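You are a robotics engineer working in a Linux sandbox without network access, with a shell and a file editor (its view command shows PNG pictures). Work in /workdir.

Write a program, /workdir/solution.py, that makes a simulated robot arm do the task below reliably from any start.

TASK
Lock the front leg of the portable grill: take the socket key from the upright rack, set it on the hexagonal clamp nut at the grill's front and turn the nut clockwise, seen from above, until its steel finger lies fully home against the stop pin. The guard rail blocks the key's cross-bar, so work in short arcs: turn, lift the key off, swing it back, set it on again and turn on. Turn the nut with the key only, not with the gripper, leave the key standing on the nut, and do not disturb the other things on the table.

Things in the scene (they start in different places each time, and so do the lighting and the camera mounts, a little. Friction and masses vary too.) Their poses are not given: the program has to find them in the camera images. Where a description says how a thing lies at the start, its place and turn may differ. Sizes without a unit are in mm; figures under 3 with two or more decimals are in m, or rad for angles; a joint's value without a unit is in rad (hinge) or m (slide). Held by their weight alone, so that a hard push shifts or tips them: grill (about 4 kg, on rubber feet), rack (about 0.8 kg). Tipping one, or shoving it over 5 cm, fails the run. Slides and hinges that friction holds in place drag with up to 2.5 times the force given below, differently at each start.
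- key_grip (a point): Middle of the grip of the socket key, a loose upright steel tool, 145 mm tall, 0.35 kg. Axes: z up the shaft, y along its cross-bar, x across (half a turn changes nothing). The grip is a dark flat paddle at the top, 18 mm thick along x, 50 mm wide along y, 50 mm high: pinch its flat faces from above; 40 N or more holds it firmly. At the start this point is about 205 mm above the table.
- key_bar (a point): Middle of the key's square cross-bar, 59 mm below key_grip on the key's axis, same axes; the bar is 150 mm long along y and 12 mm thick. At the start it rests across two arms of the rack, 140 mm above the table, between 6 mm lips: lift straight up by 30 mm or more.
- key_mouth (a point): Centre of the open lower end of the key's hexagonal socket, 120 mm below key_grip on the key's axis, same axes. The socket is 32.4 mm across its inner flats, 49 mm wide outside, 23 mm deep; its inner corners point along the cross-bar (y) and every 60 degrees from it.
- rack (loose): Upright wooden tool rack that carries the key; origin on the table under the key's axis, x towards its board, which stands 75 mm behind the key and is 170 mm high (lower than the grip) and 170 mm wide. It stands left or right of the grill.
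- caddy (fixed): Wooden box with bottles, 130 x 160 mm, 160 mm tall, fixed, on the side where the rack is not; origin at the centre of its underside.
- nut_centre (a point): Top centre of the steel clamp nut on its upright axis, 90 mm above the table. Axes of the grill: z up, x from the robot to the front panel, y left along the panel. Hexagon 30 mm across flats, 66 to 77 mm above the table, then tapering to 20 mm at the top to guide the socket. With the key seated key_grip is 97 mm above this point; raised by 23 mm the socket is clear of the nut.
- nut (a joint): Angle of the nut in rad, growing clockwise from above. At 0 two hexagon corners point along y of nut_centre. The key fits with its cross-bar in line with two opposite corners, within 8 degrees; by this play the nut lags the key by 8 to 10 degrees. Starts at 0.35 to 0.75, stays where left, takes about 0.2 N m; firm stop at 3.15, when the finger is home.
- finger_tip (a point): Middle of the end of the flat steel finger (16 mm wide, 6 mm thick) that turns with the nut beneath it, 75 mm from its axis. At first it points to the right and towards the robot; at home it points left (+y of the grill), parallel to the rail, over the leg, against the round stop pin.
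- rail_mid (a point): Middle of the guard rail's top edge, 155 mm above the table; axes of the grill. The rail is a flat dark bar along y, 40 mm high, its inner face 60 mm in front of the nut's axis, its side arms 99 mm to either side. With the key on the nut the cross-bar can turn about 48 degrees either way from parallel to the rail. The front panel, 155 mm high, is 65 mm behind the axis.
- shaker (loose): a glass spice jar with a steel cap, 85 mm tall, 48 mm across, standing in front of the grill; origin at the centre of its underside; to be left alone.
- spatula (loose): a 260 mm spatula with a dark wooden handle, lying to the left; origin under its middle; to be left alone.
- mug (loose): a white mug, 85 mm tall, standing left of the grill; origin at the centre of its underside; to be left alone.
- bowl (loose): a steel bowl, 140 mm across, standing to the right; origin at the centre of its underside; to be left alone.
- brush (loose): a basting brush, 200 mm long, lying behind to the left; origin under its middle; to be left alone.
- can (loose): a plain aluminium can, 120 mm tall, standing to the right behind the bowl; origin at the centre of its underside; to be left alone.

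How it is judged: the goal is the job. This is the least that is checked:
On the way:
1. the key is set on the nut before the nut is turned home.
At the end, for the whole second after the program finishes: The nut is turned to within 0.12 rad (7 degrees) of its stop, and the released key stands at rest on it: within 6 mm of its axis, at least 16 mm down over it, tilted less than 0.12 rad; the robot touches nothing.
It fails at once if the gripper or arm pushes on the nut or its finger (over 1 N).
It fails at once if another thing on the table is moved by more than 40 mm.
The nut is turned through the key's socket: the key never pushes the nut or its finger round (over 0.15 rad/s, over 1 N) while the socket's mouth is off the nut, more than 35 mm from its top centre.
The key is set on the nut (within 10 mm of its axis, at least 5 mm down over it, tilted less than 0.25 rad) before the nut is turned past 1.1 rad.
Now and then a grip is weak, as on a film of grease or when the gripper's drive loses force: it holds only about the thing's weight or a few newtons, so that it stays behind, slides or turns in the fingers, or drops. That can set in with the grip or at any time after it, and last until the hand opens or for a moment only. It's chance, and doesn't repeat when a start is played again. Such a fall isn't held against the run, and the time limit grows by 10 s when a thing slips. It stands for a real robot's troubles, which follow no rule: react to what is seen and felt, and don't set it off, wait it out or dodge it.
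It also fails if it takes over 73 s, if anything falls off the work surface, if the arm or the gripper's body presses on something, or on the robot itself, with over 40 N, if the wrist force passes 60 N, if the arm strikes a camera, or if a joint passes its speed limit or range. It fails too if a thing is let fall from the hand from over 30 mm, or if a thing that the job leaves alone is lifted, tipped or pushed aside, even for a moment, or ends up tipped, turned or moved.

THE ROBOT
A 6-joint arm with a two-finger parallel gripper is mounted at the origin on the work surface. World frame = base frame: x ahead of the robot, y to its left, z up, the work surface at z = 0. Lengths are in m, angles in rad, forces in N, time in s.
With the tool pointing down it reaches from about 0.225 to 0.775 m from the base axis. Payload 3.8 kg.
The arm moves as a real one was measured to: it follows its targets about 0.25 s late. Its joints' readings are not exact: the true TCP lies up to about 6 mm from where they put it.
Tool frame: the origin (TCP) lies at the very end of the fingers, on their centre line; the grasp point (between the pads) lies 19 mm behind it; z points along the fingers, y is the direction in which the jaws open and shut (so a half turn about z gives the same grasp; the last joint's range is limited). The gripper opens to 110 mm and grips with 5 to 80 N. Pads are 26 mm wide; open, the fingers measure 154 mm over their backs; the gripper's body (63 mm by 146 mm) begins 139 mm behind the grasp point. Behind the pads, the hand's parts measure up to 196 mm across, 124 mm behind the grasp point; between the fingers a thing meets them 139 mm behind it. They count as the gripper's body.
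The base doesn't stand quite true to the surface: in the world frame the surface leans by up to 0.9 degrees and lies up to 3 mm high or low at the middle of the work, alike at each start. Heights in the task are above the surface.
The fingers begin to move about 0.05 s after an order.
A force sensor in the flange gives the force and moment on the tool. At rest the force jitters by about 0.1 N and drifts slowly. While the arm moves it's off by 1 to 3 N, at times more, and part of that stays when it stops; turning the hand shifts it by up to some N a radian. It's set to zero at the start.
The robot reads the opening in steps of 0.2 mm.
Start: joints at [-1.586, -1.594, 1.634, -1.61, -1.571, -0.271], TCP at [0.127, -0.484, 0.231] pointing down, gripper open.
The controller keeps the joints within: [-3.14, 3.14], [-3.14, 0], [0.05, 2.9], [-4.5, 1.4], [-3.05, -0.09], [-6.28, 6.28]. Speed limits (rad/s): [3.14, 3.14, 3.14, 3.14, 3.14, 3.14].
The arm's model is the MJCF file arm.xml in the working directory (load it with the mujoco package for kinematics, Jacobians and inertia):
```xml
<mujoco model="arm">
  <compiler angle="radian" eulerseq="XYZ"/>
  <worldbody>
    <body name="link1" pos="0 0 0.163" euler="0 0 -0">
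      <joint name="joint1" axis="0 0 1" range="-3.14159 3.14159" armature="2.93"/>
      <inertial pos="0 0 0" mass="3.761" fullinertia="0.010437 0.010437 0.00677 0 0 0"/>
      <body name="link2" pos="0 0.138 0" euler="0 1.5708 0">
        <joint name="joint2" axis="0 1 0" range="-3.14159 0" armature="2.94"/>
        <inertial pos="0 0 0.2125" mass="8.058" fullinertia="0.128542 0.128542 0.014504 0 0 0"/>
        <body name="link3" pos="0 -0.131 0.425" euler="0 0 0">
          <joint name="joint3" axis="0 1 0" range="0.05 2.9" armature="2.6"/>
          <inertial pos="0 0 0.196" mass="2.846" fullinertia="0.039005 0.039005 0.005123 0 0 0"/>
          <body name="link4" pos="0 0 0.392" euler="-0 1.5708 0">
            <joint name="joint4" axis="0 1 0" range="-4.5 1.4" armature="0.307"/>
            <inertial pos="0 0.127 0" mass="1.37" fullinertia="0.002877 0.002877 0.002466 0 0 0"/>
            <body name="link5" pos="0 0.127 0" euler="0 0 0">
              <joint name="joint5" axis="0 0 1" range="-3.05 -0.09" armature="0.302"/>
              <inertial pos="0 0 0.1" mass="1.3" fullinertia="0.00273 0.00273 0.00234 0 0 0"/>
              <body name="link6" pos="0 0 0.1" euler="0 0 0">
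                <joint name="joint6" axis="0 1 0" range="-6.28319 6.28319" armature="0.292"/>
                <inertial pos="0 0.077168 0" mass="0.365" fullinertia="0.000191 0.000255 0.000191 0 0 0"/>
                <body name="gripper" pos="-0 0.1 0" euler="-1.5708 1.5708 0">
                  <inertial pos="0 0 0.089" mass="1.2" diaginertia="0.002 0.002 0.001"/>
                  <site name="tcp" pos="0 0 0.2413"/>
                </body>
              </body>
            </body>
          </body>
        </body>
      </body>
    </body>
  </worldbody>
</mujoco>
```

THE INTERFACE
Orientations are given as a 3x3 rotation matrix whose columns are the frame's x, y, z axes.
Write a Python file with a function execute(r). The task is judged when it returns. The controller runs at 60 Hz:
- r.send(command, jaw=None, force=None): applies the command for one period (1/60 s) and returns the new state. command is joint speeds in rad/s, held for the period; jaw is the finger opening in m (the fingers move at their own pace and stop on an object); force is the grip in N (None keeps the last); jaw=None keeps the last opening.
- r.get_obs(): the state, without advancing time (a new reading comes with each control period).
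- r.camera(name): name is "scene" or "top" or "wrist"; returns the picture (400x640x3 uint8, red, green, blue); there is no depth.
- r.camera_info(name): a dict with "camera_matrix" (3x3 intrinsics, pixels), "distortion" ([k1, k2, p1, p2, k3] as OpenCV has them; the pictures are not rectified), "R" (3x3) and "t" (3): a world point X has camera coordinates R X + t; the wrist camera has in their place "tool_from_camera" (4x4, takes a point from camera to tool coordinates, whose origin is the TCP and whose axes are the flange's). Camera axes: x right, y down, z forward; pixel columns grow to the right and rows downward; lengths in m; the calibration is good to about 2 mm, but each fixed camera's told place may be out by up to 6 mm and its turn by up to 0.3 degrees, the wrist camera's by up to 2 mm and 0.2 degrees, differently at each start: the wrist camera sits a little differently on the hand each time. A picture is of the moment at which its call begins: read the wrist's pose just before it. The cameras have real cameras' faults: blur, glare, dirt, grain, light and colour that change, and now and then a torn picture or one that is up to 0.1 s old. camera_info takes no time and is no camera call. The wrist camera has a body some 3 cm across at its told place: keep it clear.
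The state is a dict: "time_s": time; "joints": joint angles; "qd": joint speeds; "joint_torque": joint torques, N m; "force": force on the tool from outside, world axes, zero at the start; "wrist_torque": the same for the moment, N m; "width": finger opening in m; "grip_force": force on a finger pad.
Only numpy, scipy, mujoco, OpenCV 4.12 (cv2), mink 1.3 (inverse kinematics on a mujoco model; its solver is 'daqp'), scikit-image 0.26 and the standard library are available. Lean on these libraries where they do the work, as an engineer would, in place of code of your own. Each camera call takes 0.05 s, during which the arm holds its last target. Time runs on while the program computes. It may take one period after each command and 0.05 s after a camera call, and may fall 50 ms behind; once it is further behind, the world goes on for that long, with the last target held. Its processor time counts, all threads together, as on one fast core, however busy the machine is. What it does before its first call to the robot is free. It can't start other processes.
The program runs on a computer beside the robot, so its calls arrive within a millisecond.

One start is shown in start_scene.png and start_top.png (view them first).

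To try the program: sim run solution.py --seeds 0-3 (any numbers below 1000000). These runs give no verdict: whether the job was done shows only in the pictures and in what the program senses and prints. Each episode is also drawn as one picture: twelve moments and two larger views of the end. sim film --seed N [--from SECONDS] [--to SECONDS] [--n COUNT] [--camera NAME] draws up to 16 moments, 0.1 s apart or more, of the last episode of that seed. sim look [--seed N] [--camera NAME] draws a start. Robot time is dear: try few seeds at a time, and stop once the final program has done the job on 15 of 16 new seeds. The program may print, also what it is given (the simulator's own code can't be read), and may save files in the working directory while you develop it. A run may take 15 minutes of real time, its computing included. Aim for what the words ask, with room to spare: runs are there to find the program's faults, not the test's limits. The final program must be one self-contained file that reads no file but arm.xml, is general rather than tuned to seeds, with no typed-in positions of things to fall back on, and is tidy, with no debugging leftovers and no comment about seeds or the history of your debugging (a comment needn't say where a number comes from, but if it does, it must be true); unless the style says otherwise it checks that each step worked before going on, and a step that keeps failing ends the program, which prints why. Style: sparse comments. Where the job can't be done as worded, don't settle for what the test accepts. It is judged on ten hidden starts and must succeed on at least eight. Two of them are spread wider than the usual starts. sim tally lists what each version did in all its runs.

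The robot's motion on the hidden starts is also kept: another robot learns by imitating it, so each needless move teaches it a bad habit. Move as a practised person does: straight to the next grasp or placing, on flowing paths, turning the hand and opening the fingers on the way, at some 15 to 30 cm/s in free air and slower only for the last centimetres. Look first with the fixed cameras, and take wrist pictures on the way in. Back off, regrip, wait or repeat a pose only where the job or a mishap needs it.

View /workdir/start_scene.png

View /workdir/start_top.png

```bash
cd /workdir; ls -la; sim --help; nproc; python -V
```

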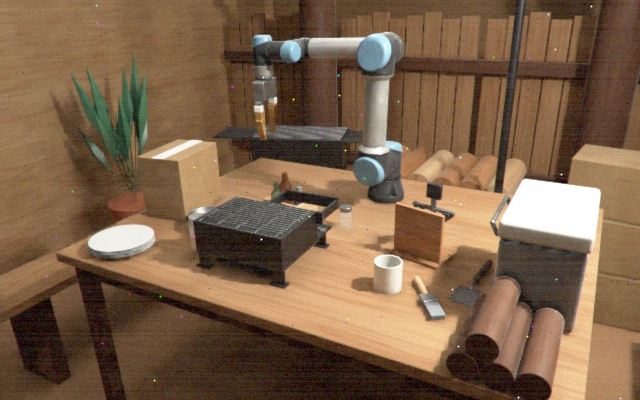

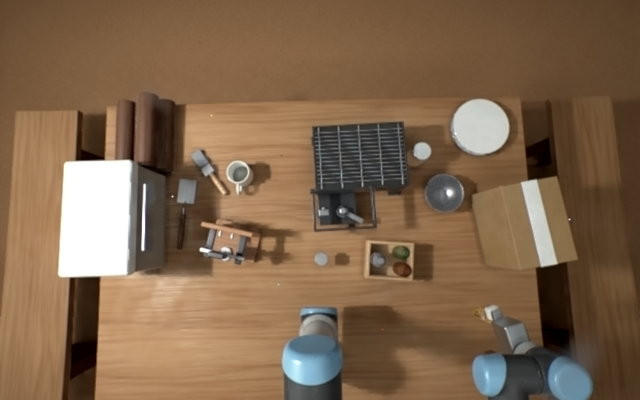

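```text
total 700
drwxr-xr-x  3 agent agent   4096 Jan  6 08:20 .
drwxr-xr-x 23 root  root    4096 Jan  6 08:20 ..
-rw-r--r--  1 agent agent   1907 Jan  1  1970 arm.xml
drwxr-xr-x  2 agent agent   4096 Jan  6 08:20 pics
-rw-r--r--  1 agent agent 438351 Jan  1  1970 start_scene.png
-rw-r--r--  1 agent agent 256237 Jan  1  1970 start_top.png
usage: sim [-h] {run,look,film,tally} ...

positional arguments:
  {run,look,film,tally}

options:
  -h, --help            show this help message and exit
4
Python 3.13.15
```

```bash
cd /workdir; for c in run look film tally; do sim $c --help; done; ls pics; python -c "
import cv2
a=cv2.imread('start_top.png');print(a.shape)
cv2.imwrite('/tmp/a.png',cv2.resize(a[110:300,170:470],None,fx=4,fy=4,interpolation=cv2.INTER_CUBIC))"
```

View /tmp/a.png

```text
usage: sim run [-h] [--seeds SEEDS] [--film] program

positional arguments:
  program

options:
  -h, --help     show this help message and exit
  --seeds SEEDS
  --film
usage: sim look [-h] [--seed SEED] [--camera CAMERA]

options:
  -h, --help       show this help message and exit
  --seed SEED
  --camera CAMERA
usage: sim film [-h] [--seed SEED] [--from START] [--to STOP] [--n N]
                [--camera CAMERA]

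options:
  -h, --help       show this help message and exit
  --seed SEED
  --from START
  --to STOP
  --n N
  --camera CAMERA
usage: sim tally [-h] [program]

positional arguments:
  program

options:
  -h, --help  show this help message and exit
(400, 640, 3)
```

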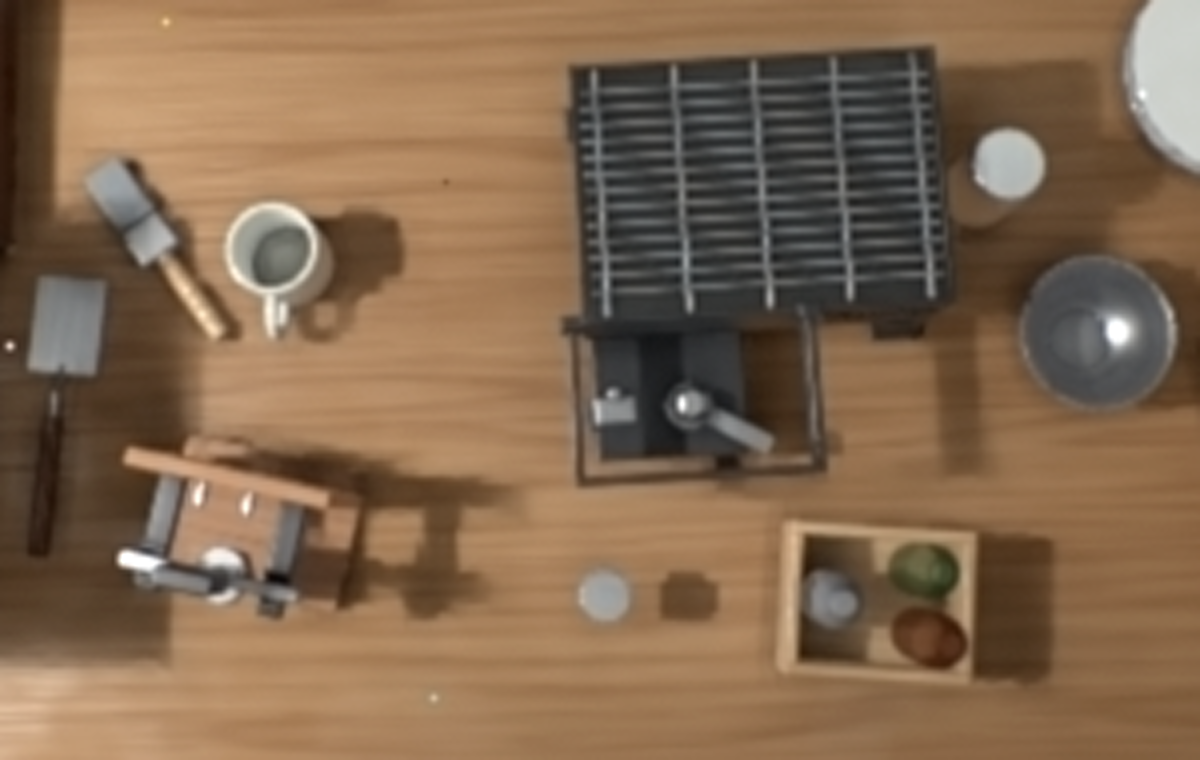

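```bash
cd /workdir; for s in 0 1 2 3 4 5 6 7; do sim look --seed $s --camera top; done; sim look --seed 0 --camera wrist; sim look --seed 1;  ls pics
mkdir -p dev; cat > dev/probe0.py <<'E'
import numpy as np, cv2, pickle
def execute(r):
    np.set_printoptions(precision=4,suppress=True)
    for n in ("scene","top","wrist"):
        print(n,r.camera_info(n))
    print(r.get_obs())
E
sim run dev/probe0.py --seeds 0
```

```text
picture: /workdir/pics/look_1.png
picture: /workdir/pics/look_2.png
picture: /workdir/pics/look_3.png
picture: /workdir/pics/look_4.png
picture: /workdir/pics/look_5.png
picture: /workdir/pics/look_6.png
picture: /workdir/pics/look_7.png
picture: /workdir/pics/look_8.png
picture: /workdir/pics/look_9.png
picture: /workdir/pics/look_10.png
look_1.png
look_10.png
look_2.png
look_3.png
look_4.png
look_5.png
look_6.png
look_7.png
look_8.png
look_9.png
seed 0: ran (1.3 s)
  peaks (forces smoothed over 0.04 s; joint_speed as a share of its limit): {'wrist_N': 0.02, 'joint_speed': 0.0}
  printed:
    scene {'camera_matrix': array([[512.1111,   0.    , 324.9444],
           [  0.    , 512.1111, 211.9444],
           [  0.    ,   0.    ,   1.    ]]), 'distortion': array([-0.0057,  0.    ,  0.    ,  0.    ,  0.    ]), 'R': array([[-0.4786,  0.878 ,  0.009 ],
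           [ 0.3502,  0.2003, -0.915 ],
           [-0.8052, -0.4348, -0.4033]]), 't': array([ 0.2614, -0.0692,  2.1426])}
    top {'camera_matrix': array([[365.2889,   0.    , 319.5   ],
           [  0.    , 365.2889, 199.5   ],
           [  0.    ,   0.    ,   1.    ]]), 'distortion': array([-0.05,  0.06,  0.  ,  0.  ,  0.  ]), 'R': array([[ 0.0111, -0.9999, -0.0047],
           [-0.9925, -0.0104, -0.1216],
           [ 0.1215,  0.006 , -0.9926]]), 't': array([-0.0079,  0.5591,  1.286 ])}
    wrist {'camera_matrix': array([[362.5583,   0.    , 317.525 ],
           [  0.    , 361.6   , 202.5333],
           [  0.    ,   0.    ,   1.    ]]), 'distortion': array([-0.0511,  0.0548, -0.    ,  0.0004, -0.0177]), 'tool_from_camera': array([[ 0.0004,  0.971 ,  0.2392, -0.0796],
           [-1.    ,  0.0005, -0.    , -0.0167],
           [-0.0002, -0.2392,  0.971 , -0.2212],
           [ 0.    ,  0.    ,  0.    ,  1.    ]])}
    {'time_s': 0.0, 'joints': array([-1.5863, -1.5943,  1.6338, -1.6103, -1.5708, -0.2713]), 'qd': array([ 0.0012, -0.0005, -0.0017, -0.0002, -0.0011, -0.0004]), 'joint_torque': array([ -0.2159, -23.1469, -24.5719,  -2.8519,  -0.0319,   0.0125]), 'force': array([0., 0., 0.]), 'wrist_torque': array([-0.    , -0.0007,  0.0004]), 'grip_force': 0.0, 'width': 0.1104}
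1 run
```

```bash
cd /workdir; python -c "
import cv2,numpy as np
ims=[cv2.imread(f'pics/look_{i}.png') for i in range(1,11)]
print([i.shape for i in ims])
c=[cv2.resize(a[70:330,130:530],None,fx=2,fy=2,interpolation=cv2.INTER_CUBIC) for a in ims[:8]]
cv2.imwrite('/tmp/a.png',np.vstack([np.hstack(c[i:i+2]) for i in range(0,8,2)]))
cv2.imwrite('/tmp/b.png',np.hstack(ims[8:]))"; ls pics
```

View /tmp/a.png

View /tmp/b.png

```text
[(400, 640, 3), (400, 640, 3), (400, 640, 3), (400, 640, 3), (400, 640, 3), (400, 640, 3), (400, 640, 3), (400, 640, 3), (400, 640, 3), (400, 640, 3)]
look_1.png
look_10.png
look_2.png
look_3.png
look_4.png
look_5.png
look_6.png
look_7.png
look_8.png
look_9.png
```

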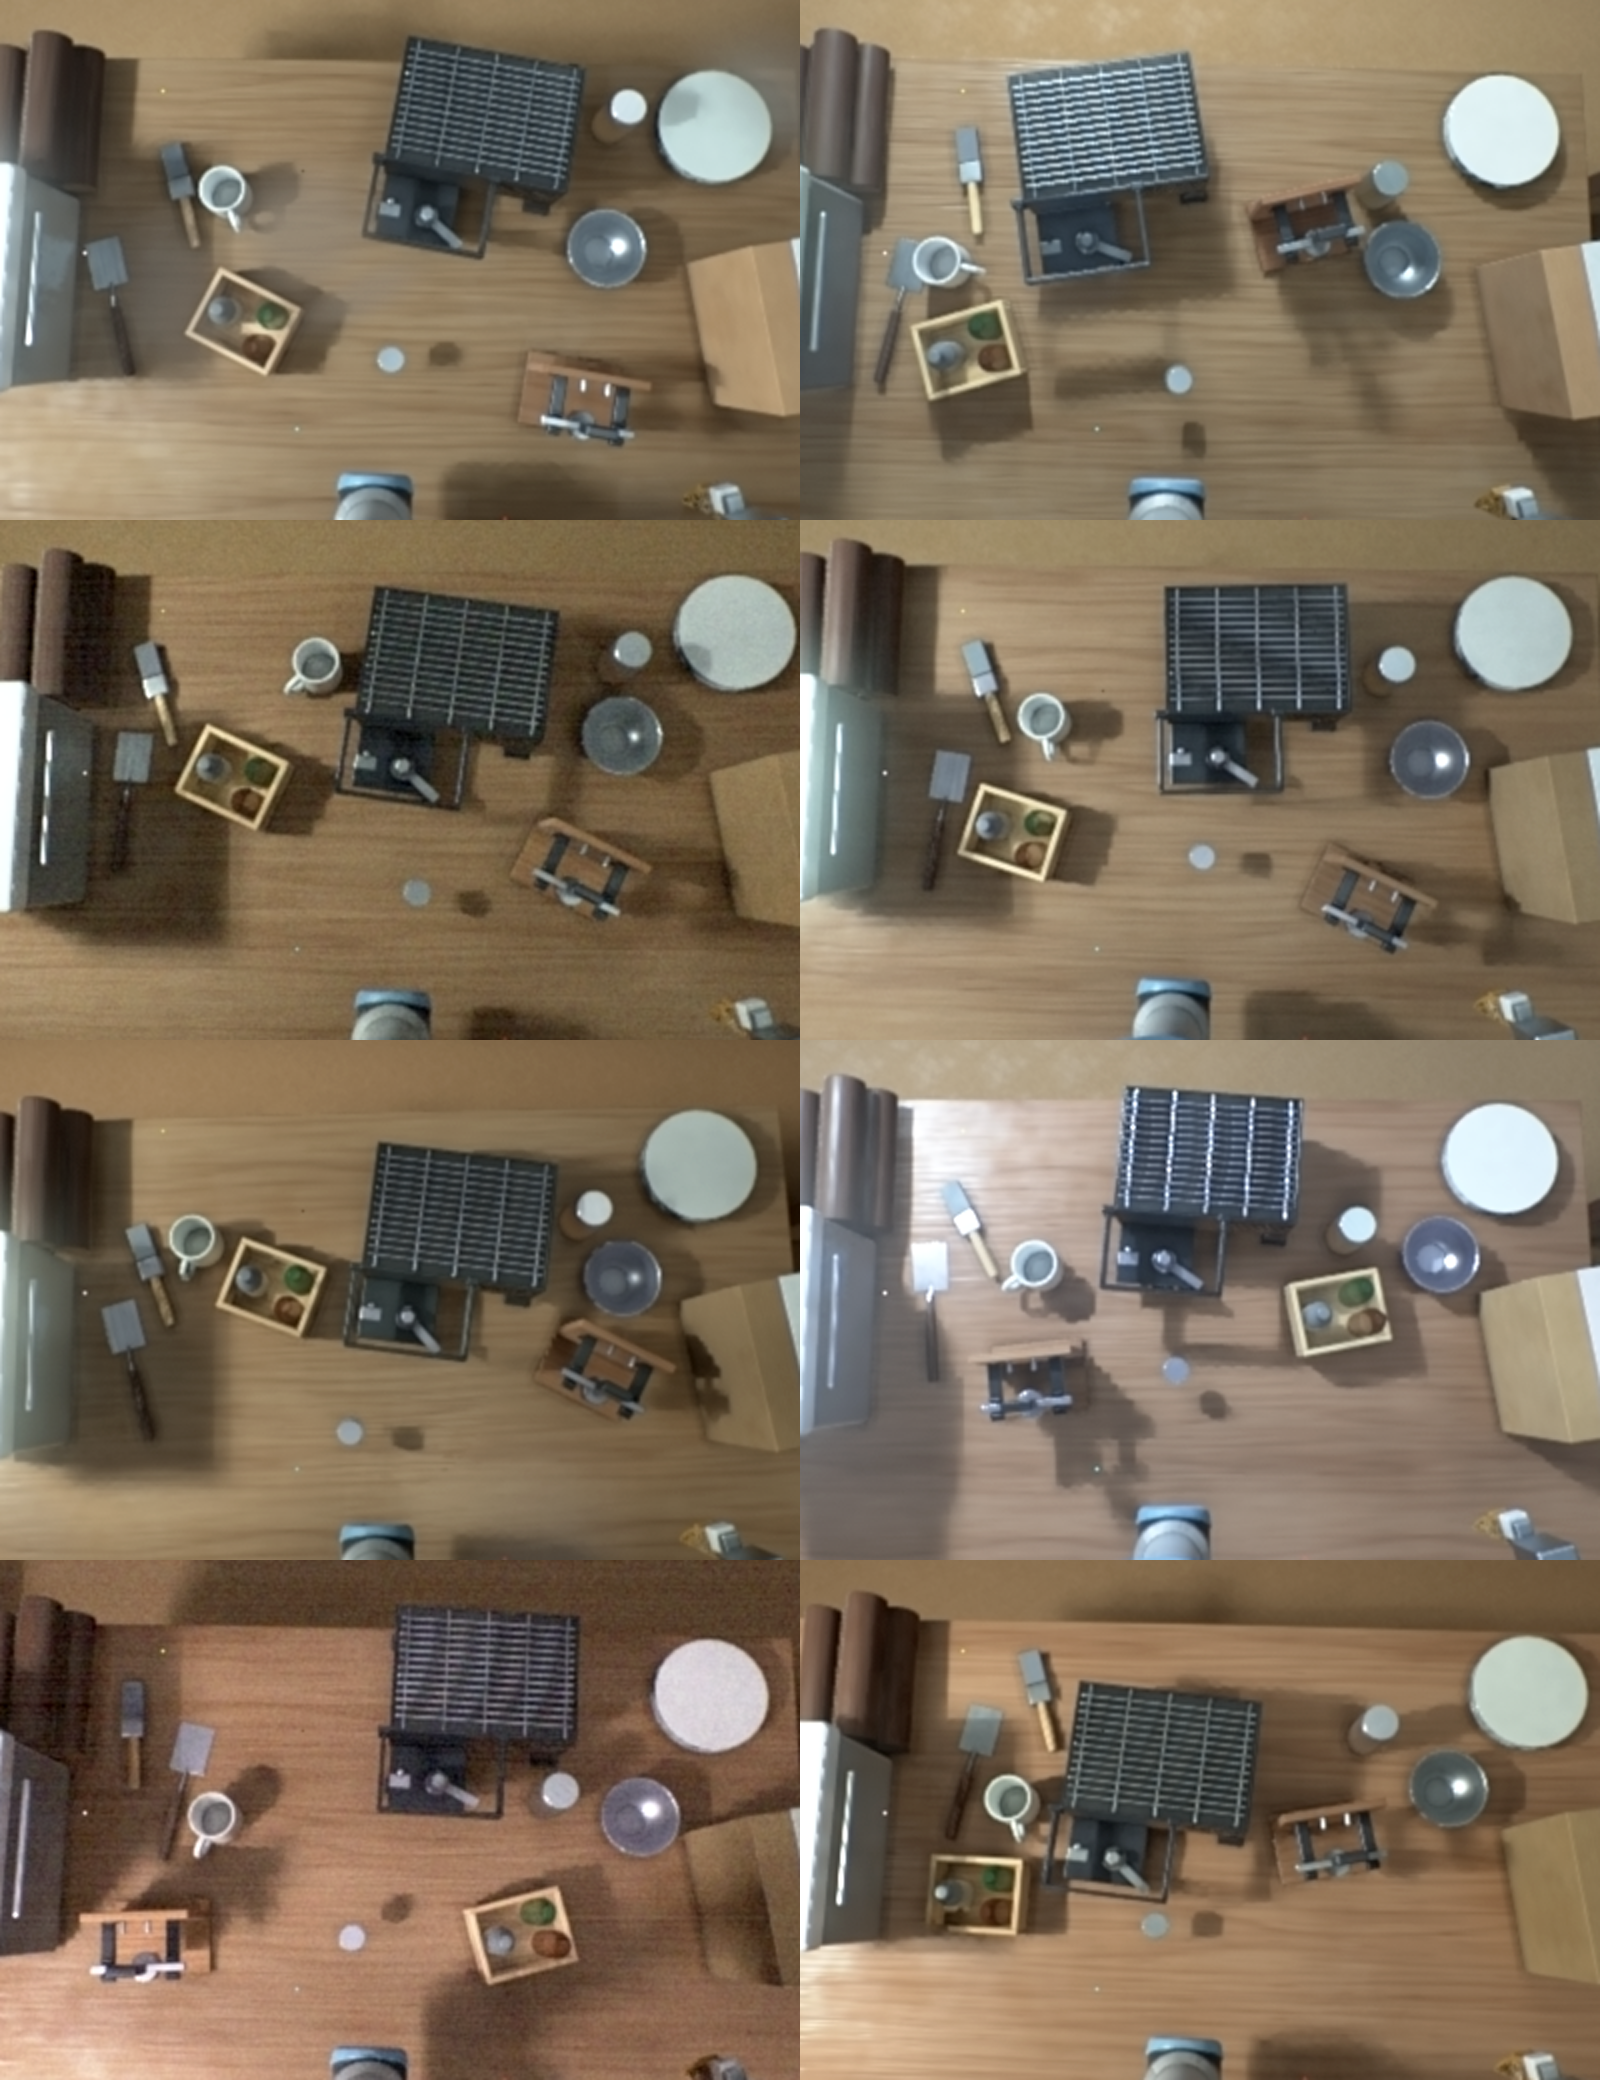

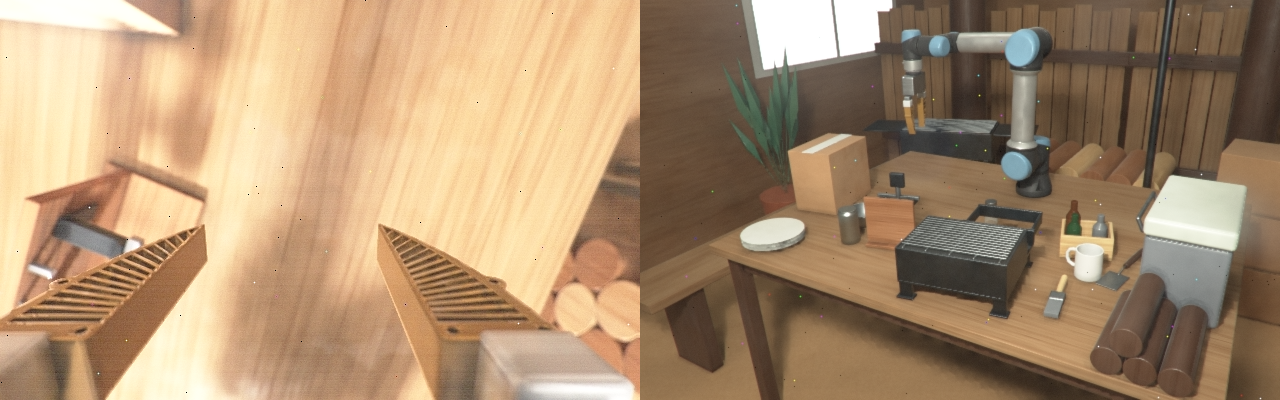

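```bash
cd /workdir; cat > dev/common.py <<'E'
import numpy as np, cv2, pickle, mujoco
from scipy.spatial.transform import Rotation as Rot
M=mujoco.MjModel.from_xml_path('/workdir/arm.xml'); D=mujoco.MjData(M)
def fk(q):
    D.qpos[:]=q; mujoco.mj_kinematics(M,D); T=np.eye(4); T[:3,:3]=D.site_xmat[0].reshape(3,3); T[:3,3]=D.site_xpos[0]; return T
E
python -c "
import sys; sys.path.insert(0,'dev')
from common import *
np.set_printoptions(precision=3,suppress=True)
print(fk([-1.586, -1.594, 1.634, -1.61, -1.571, -0.271]))
R=np.array([[ 0.0111, -0.9999, -0.0047],[-0.9925, -0.0104, -0.1216],[ 0.1215,  0.006 , -0.9926]]);t=np.array([-0.0079,  0.5591,  1.286 ])
C=-R.T@t;print(C)
for (u,v,z) in [(130+427/2,70+213/2,.09),(130+590/2,70+429/2,.146),(130+542/2,70+421/2,.146),(130+634/2,70+436/2,.146)]:
  d=R.T@np.array([(u-319.5)/365.3,(v-199.5)/365.3,1]);print(C+d*(z-C[2])/d[2])
"
```

```text
[[-0.253  0.967 -0.     0.127]
 [ 0.967  0.253  0.001 -0.484]
 [ 0.001  0.    -1.     0.231]
 [ 0.     0.     0.     1.   ]]
[ 0.399 -0.01   1.344]
[ 0.634 -0.085  0.09 ]
[ 0.274 -0.344  0.146]
[ 0.286 -0.267  0.146]
[ 0.264 -0.414  0.146]
```

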